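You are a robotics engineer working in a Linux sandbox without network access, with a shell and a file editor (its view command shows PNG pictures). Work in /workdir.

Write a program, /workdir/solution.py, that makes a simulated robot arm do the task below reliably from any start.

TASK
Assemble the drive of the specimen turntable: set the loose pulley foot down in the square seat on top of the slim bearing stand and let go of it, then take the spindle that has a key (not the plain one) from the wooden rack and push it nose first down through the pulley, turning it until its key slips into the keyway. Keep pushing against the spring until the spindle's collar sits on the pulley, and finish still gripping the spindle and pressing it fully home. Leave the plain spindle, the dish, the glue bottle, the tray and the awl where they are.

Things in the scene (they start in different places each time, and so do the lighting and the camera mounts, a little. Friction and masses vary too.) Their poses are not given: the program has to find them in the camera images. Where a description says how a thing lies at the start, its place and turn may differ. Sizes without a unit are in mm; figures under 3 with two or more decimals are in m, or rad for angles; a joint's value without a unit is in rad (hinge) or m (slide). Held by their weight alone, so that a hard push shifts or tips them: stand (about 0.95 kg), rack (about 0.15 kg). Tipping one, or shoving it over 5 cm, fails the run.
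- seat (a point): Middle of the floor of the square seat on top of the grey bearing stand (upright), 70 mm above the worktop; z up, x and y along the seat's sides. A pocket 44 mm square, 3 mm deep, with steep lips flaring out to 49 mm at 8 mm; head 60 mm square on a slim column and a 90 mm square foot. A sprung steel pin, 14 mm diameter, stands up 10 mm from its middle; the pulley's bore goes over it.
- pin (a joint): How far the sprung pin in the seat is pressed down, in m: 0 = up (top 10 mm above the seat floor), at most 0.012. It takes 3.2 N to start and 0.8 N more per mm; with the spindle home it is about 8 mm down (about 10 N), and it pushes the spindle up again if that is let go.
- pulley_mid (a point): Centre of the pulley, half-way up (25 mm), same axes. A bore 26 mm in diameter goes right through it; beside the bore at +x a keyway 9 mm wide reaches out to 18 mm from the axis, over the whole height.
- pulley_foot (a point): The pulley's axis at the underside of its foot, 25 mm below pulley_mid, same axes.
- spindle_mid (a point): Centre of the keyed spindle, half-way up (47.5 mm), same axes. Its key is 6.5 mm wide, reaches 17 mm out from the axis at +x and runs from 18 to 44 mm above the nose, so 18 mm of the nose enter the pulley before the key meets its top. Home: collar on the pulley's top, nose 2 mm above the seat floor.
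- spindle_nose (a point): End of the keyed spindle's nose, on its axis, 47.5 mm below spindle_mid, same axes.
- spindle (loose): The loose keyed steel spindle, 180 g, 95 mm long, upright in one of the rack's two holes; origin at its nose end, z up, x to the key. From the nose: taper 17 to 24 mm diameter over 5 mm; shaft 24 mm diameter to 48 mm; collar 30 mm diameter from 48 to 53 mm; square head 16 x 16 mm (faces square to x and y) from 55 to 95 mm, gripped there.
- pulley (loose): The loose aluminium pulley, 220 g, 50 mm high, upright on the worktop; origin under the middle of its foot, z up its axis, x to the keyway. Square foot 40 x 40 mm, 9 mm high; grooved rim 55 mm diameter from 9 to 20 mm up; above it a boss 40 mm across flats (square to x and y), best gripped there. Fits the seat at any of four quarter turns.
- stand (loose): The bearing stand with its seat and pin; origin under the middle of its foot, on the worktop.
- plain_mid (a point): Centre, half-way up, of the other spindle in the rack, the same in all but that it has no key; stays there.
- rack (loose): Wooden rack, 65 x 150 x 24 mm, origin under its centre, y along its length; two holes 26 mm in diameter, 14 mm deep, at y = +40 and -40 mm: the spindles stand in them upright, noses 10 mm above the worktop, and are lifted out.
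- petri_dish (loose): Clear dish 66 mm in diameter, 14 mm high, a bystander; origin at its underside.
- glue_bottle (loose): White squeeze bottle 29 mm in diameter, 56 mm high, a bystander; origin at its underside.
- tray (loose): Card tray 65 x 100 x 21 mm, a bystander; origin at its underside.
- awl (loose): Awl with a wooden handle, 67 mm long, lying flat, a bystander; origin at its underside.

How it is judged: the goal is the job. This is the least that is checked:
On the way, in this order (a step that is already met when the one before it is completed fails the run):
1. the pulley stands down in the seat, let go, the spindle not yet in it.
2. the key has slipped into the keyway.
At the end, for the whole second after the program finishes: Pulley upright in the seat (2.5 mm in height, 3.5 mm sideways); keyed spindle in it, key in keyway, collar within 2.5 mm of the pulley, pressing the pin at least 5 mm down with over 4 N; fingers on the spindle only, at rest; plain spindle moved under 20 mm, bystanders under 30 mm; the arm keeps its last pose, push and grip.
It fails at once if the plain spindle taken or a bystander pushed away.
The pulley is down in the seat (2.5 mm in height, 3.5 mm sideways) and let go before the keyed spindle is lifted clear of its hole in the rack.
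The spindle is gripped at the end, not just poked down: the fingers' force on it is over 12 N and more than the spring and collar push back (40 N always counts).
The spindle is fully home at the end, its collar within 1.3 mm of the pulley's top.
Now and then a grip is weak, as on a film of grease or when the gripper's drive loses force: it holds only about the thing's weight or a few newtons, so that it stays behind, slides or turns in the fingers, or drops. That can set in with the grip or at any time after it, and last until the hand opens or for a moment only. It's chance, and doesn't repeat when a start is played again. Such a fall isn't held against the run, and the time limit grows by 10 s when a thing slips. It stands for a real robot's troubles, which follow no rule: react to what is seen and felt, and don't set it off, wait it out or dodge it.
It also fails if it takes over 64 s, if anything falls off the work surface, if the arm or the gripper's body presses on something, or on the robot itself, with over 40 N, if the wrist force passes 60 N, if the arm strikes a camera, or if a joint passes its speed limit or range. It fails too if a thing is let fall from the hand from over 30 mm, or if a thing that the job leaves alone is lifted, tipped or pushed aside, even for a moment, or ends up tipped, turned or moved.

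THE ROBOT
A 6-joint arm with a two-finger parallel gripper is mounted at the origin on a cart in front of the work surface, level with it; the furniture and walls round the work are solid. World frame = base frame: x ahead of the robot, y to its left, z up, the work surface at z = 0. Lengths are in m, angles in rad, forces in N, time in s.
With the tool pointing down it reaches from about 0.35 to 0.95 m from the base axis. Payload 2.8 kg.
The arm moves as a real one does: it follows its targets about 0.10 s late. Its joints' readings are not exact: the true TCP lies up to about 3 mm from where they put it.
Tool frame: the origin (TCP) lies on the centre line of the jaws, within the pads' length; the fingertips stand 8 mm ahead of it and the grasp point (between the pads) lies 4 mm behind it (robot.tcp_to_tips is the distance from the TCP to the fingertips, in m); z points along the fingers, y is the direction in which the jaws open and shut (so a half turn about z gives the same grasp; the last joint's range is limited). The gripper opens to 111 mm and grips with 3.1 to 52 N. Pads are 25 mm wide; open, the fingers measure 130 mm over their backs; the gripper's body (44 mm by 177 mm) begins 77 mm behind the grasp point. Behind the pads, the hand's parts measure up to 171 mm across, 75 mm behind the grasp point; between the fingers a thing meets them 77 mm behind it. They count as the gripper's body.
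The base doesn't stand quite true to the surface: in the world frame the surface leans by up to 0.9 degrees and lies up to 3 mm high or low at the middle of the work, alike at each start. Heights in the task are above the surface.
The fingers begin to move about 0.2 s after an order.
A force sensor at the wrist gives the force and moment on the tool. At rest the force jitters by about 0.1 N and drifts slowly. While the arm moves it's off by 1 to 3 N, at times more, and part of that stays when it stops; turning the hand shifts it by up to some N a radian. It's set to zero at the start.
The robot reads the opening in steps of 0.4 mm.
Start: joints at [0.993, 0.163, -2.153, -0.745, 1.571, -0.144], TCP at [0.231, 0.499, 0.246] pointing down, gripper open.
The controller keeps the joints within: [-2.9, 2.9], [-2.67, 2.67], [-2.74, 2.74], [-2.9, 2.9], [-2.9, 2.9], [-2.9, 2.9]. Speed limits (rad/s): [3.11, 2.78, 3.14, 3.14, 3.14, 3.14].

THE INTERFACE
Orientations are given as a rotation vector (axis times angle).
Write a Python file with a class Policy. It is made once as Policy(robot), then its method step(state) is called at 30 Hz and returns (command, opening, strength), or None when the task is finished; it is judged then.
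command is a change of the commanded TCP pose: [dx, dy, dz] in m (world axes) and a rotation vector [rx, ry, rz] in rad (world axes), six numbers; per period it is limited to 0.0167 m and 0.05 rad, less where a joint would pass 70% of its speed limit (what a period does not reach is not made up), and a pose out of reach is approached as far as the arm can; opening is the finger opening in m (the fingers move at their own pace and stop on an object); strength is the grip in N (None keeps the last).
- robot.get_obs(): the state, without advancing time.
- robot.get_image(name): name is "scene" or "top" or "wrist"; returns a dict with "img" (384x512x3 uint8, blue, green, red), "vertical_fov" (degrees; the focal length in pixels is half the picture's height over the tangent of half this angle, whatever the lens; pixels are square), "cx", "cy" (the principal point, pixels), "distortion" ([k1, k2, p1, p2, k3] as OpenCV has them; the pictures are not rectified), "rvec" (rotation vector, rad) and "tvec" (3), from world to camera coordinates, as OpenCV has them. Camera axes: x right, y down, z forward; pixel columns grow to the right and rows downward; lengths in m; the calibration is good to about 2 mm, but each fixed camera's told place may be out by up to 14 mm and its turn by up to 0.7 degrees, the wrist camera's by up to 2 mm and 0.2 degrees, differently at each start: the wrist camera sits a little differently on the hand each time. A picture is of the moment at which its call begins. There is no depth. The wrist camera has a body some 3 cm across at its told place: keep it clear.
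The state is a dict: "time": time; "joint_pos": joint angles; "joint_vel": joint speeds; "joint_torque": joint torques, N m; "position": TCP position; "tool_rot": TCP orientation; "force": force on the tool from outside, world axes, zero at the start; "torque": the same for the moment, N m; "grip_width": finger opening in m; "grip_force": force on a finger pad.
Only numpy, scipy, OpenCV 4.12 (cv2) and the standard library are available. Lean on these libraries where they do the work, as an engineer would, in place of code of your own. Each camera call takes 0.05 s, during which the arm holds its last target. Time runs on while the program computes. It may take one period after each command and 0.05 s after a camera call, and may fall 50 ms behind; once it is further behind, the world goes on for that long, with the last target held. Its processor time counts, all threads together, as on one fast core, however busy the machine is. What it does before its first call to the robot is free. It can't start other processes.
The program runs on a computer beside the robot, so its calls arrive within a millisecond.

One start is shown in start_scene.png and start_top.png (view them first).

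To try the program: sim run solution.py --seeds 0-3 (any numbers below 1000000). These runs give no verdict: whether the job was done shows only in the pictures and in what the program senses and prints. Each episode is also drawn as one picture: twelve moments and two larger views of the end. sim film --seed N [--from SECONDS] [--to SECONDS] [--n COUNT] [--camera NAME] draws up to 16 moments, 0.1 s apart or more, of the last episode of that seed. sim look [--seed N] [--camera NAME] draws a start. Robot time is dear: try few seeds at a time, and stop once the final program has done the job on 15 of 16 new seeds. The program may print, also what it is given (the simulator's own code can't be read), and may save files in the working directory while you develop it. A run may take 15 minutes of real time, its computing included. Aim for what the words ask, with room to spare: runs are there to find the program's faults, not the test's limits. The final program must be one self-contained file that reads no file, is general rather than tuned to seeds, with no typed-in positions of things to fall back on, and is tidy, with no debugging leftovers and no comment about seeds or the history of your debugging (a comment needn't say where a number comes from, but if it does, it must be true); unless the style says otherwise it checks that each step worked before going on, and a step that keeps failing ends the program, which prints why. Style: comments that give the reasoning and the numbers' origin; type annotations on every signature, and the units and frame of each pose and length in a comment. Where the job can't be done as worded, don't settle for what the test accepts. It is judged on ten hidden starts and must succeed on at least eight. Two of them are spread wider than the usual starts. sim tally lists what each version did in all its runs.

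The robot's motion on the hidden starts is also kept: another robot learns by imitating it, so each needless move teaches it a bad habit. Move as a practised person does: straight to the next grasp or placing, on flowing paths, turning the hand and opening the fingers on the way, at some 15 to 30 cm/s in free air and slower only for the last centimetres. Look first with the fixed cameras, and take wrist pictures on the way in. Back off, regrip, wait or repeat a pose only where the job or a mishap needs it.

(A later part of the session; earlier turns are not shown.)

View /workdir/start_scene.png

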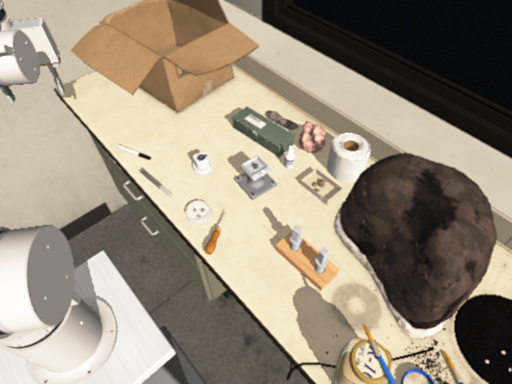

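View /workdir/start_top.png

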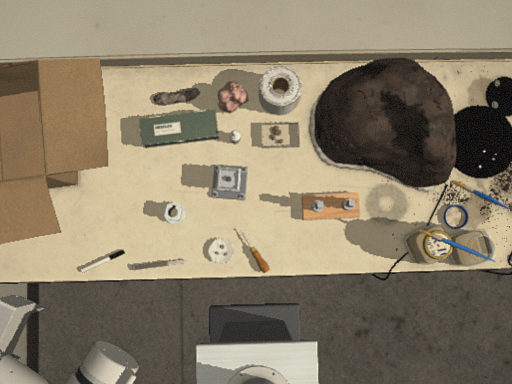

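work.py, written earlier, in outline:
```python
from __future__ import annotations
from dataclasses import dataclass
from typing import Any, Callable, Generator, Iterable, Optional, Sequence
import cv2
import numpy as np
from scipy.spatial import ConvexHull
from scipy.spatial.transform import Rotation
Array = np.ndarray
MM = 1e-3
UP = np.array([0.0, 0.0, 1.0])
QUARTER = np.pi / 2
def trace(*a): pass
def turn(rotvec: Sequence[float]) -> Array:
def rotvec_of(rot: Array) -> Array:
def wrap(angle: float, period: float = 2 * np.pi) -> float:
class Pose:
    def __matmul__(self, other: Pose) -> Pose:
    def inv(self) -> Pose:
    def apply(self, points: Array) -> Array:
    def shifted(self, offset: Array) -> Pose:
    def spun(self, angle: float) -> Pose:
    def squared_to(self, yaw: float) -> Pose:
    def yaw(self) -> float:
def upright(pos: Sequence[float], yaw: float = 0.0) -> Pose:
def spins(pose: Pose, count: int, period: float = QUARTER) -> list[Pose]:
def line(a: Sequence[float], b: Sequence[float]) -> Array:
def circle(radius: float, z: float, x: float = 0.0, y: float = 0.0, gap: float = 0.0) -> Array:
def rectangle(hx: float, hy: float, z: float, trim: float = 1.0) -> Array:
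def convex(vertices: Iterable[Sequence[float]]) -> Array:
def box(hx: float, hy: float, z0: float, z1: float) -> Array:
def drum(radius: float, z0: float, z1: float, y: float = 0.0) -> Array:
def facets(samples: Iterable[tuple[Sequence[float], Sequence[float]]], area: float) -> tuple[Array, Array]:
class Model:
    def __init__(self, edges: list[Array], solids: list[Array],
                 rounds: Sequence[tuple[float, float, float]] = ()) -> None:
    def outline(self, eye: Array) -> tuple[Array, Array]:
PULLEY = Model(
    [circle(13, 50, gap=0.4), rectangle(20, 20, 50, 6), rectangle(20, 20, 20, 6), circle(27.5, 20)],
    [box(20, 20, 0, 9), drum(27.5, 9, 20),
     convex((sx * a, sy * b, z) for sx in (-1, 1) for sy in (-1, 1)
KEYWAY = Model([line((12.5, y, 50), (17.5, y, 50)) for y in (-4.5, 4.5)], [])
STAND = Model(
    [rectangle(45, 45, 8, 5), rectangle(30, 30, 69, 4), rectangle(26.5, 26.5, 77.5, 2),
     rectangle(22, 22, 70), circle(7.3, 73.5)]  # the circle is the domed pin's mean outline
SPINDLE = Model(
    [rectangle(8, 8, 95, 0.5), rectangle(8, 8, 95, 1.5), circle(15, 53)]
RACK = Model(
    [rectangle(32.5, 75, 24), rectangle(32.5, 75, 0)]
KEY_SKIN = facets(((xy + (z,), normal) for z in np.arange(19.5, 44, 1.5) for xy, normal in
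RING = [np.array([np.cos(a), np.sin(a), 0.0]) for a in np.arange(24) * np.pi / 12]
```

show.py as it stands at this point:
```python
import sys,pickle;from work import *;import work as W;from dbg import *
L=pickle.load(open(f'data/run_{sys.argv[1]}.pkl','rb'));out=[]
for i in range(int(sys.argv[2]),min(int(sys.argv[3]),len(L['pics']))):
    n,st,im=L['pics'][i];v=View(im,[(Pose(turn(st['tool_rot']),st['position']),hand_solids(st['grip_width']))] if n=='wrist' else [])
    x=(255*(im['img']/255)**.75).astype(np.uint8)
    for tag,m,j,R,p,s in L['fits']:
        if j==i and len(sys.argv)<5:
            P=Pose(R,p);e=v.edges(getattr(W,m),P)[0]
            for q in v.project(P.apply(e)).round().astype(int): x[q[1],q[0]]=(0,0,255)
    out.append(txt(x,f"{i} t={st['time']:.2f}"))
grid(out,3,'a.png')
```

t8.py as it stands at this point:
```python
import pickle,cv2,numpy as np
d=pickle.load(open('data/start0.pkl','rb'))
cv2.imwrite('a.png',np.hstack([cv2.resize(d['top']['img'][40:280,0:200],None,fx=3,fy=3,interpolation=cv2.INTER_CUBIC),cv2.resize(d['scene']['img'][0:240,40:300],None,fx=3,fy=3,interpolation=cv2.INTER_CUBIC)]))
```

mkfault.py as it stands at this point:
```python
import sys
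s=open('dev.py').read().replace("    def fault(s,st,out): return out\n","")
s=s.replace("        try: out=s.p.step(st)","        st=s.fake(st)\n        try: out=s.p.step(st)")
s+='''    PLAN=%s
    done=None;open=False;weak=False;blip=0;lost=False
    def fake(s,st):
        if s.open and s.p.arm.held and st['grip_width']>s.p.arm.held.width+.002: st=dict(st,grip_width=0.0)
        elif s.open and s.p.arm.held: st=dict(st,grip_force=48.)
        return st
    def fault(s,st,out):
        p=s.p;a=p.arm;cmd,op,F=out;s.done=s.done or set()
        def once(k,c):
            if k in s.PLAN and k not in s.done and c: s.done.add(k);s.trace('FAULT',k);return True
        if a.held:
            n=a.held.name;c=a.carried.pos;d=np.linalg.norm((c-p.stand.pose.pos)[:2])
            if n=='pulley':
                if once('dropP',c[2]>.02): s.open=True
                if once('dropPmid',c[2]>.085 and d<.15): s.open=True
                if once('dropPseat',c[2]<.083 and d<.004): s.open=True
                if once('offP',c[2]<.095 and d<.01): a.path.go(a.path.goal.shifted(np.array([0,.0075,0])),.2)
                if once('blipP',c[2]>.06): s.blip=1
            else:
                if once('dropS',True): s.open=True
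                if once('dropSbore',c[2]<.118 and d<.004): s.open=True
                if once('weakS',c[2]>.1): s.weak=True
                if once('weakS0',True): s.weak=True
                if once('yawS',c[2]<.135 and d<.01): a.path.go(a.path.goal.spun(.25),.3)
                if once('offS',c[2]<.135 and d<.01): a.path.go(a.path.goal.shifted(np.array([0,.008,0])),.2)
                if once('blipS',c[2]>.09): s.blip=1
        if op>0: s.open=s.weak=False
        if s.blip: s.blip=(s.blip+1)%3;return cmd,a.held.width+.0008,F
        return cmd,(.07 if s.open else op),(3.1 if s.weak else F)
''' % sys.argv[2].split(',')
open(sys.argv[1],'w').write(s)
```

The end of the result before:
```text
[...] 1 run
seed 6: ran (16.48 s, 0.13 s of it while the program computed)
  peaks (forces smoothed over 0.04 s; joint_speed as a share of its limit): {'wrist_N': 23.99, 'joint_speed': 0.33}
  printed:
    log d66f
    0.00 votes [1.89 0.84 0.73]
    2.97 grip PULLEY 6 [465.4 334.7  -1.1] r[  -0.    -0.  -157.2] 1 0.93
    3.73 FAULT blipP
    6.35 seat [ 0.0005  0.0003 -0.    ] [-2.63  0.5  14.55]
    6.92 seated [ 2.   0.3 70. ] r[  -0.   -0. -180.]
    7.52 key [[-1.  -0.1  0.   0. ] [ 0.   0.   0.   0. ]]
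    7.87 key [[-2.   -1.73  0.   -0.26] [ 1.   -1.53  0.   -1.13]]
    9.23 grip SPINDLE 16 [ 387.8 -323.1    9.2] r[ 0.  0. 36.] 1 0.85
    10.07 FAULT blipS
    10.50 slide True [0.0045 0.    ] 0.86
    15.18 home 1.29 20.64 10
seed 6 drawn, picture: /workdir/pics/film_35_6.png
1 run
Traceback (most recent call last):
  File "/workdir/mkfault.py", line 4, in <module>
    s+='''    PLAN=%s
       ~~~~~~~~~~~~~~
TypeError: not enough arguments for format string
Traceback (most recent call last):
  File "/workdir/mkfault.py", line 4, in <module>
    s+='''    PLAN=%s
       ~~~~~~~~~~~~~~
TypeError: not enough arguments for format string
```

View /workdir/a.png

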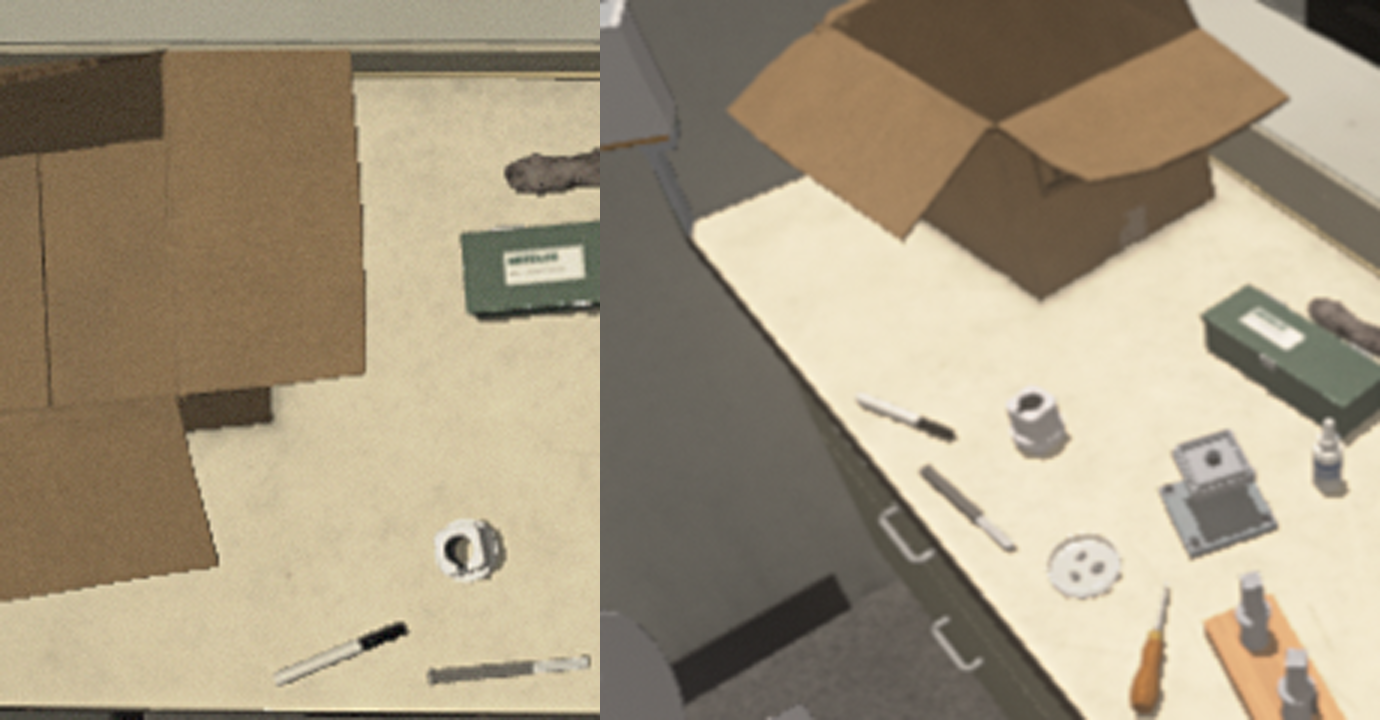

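```bash
cd /workdir; sed -i 's/(s.blip+1)%3/(s.blip+1)%%3/' mkfault.py; python3 mkfault.py f1.py dropP,yawS,weakS && sim run f1.py --seeds 2 > o_2.txt; grep -v "track\|hold \|keyway" o_2.txt | cut -c1-260
cat > t8.py <<'E'
import pickle;from work import *
d=pickle.load(open('data/start0.pkl','rb'));T,S=View(d['top']),View(d['scene'])
for a,b in (((121.7,164.3),(203.3,60)),((72.7,228.3),(141,80)),((60,172),(172,42))):
    z=min(np.arange(0,.4,.005),key=lambda z:np.linalg.norm(T.on_level(np.array(a),z)-S.on_level(np.array(b),z)));print(T.on_level(np.array(a),z).round(3))
E
python3 t8.py
```

```text
seed 2: ran (8.7 s, 0.13 s of it while the program computed)
  peaks (forces smoothed over 0.04 s; joint_speed as a share of its limit): {'wrist_N': 3.22, 'joint_speed': 0.23}
  printed:
    Trying again: the pulley slipped out of the fingers
    Giving up: the pulley is lost or has fallen over
    log 175a
    0.00 votes [1.91 0.98 0.8 ]
    3.57 grip PULLEY 6 [565.4 237.3  -2.1] r[  0.    0.  105.4] 1 0.85
    4.07 FAULT dropP
    5.30 find 0.33 [646.5 229.7  -0. ] r[0.  0.  5.9] 0.00 0.37 [568.9 110.1  70. ] r[ 0.   0.  76.4] 0.21
    5.92 find 0.36 [648.5 231.1  -0. ] r[0.  0.  6.1] 0.00 0.35 [564.5 108.4  70. ] r[ 0.   0.  75.2] 0.17
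    6.63 find 0.06 [583.4 118.5  -0. ] r[ 0.   0.  65.5] 0.14 0.44 [561.8 109.4  70. ] r[ 0.   0.  76.5] 0.17
    7.35 find 0.38 [542.6  92.6  -0. ] r[ 0.   0.  75.4] 0.00 0.49 [569.7  88.9  70. ] r[ 0.   0.  76.4] 0.25
seed 2 drawn, picture: /workdir/pics/film_36_2.png
1 run
[0.606 0.326 0.225]
[0.461 0.459 0.16 ]
[0.589 0.468 0.225]
```

```bash
cd /workdir; python3 show.py 175a 6 12 x; grep track o_2.txt
```

View /workdir/a.png

```text
    1.75 track PULLEY 3 [564.5 239.   -0. ] r[ 0.   0.  14.5] 1.00 0.75
    2.23 track PULLEY 4 [565.4 238.4   0. ] r[ 0.   0.  14.5] 1.00 0.83
    2.32 track STAND 4 [559.2  94.2  -0. ] r[ 0.   0.  76.5] 0.55 0.68
    2.72 track PULLEY 5 [564.8 237.8  -2.2] r[ 0.   0.  16.6] 1.00 0.82
```

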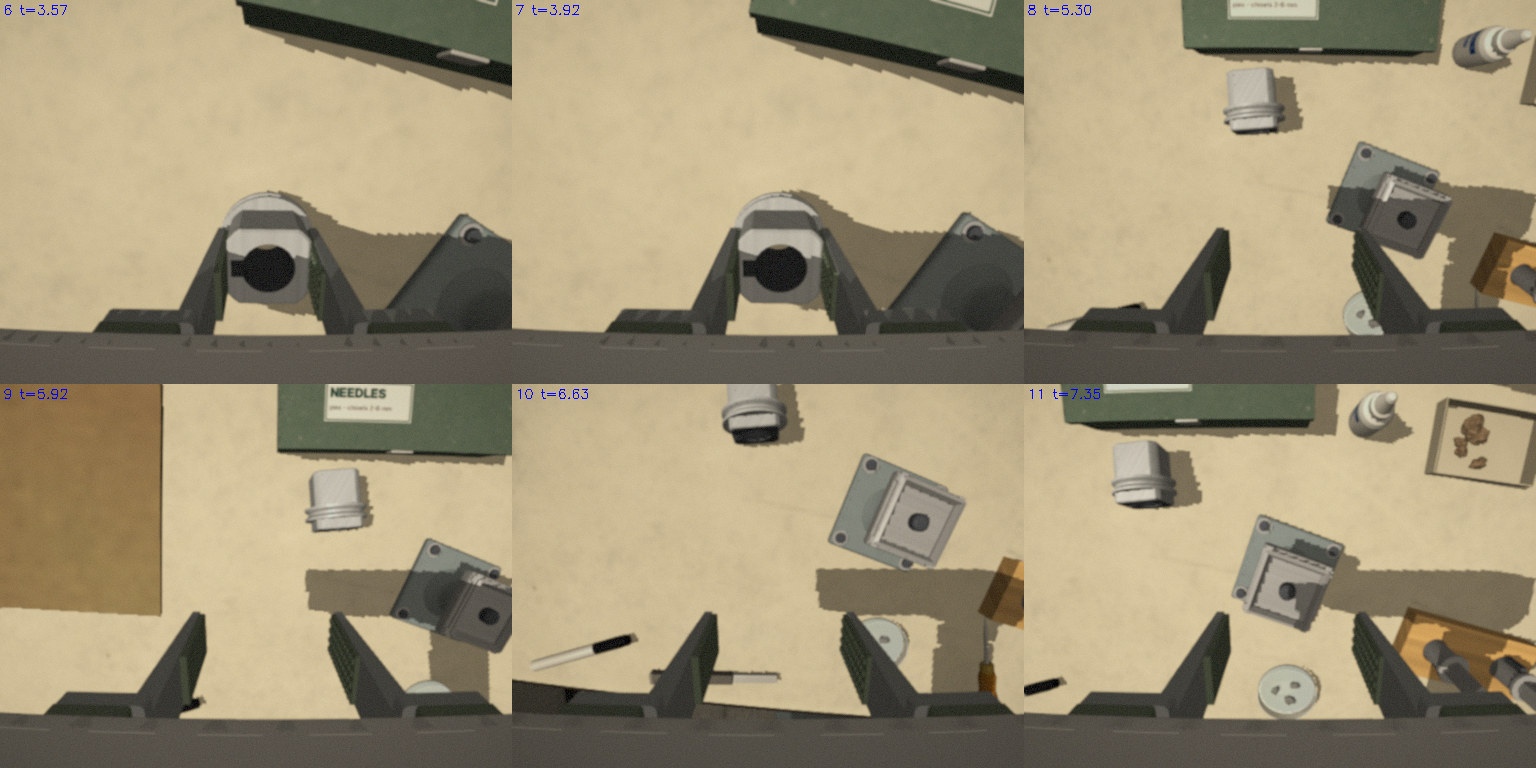

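```bash
cd /workdir; time sim look --seed 100 --camera top; ls -t pics | head -2; python3 -c "
import cv2,glob,os;f=max(glob.glob('pics/*'),key=os.path.getmtime);print(cv2.imread(f).shape)"; python3 mkfault.py f1.py yawS,weakS && sim run f1.py --seeds 2 > o_2.txt; grep -v "track\|hold \|keyway" o_2.txt | cut -c1-260
```

```text
picture: /workdir/pics/look_1.png
look_1.png
film_36_2.png
(384, 512, 3)
seed 2: ran (18.04 s, 0.23 s of it while the program computed)
  peaks (forces smoothed over 0.04 s; joint_speed as a share of its limit): {'wrist_N': 17.19, 'joint_speed': 0.47}
  printed:
    Gripping again: the spindle is not home in a firm grip
    Trying again: the spindle does not stand on the pin
    Giving up: the spindle is lost or has fallen over
    log 175a
    0.00 votes [1.91 0.98 0.8 ]
    3.66 grip PULLEY 6 [565.4 237.5  -2. ] r[  0.    0.  105.3] 1 0.84
    6.08 seat [0.0006 0.0002 0.0027] [-1.7  -0.41 12.14]
    6.64 seated [ 0.3 -0.4 72. ] r[ 0.   0.  -0.4]
    7.21 key [[ 0.    0.    0.    0.  ] [-1.51  0.   -1.63 -1.  ]]
    7.53 key [[ 0.    0.    1.01 -1.02] [-1.72  0.   -2.96 -1.5 ]]
    8.86 grip SPINDLE 16 [ 477.6 -154.1    5. ] r[0.  0.  1.5] 1 0.88
    9.72 FAULT weakS
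    11.56 FAULT yawS
    12.86 bore [0.0006 0.0005 0.0297] [-1.27 -0.64  7.33]
    15.71 inpulley 0.21 [559.6  92.5  76.9] r[ 0.   0.  79.8] 0.39 [558.3  86.   98.9] r[  0.    0.  149.5]
    16.69 inpulley 0.36 [560.4  90.1  76.9] r[ 0.   0.  75.6] 0.40 [557.3  84.6  98.9] r[  0.    0.  153.8]
    16.69 find 0.40 [557.3  84.6  98.9] r[ 0.   0.  63.8]
seed 2 drawn, picture: /workdir/pics/film_37_2.png
1 run

real	0m8.011s
user	0m0.077s
sys	0m0.042s
```

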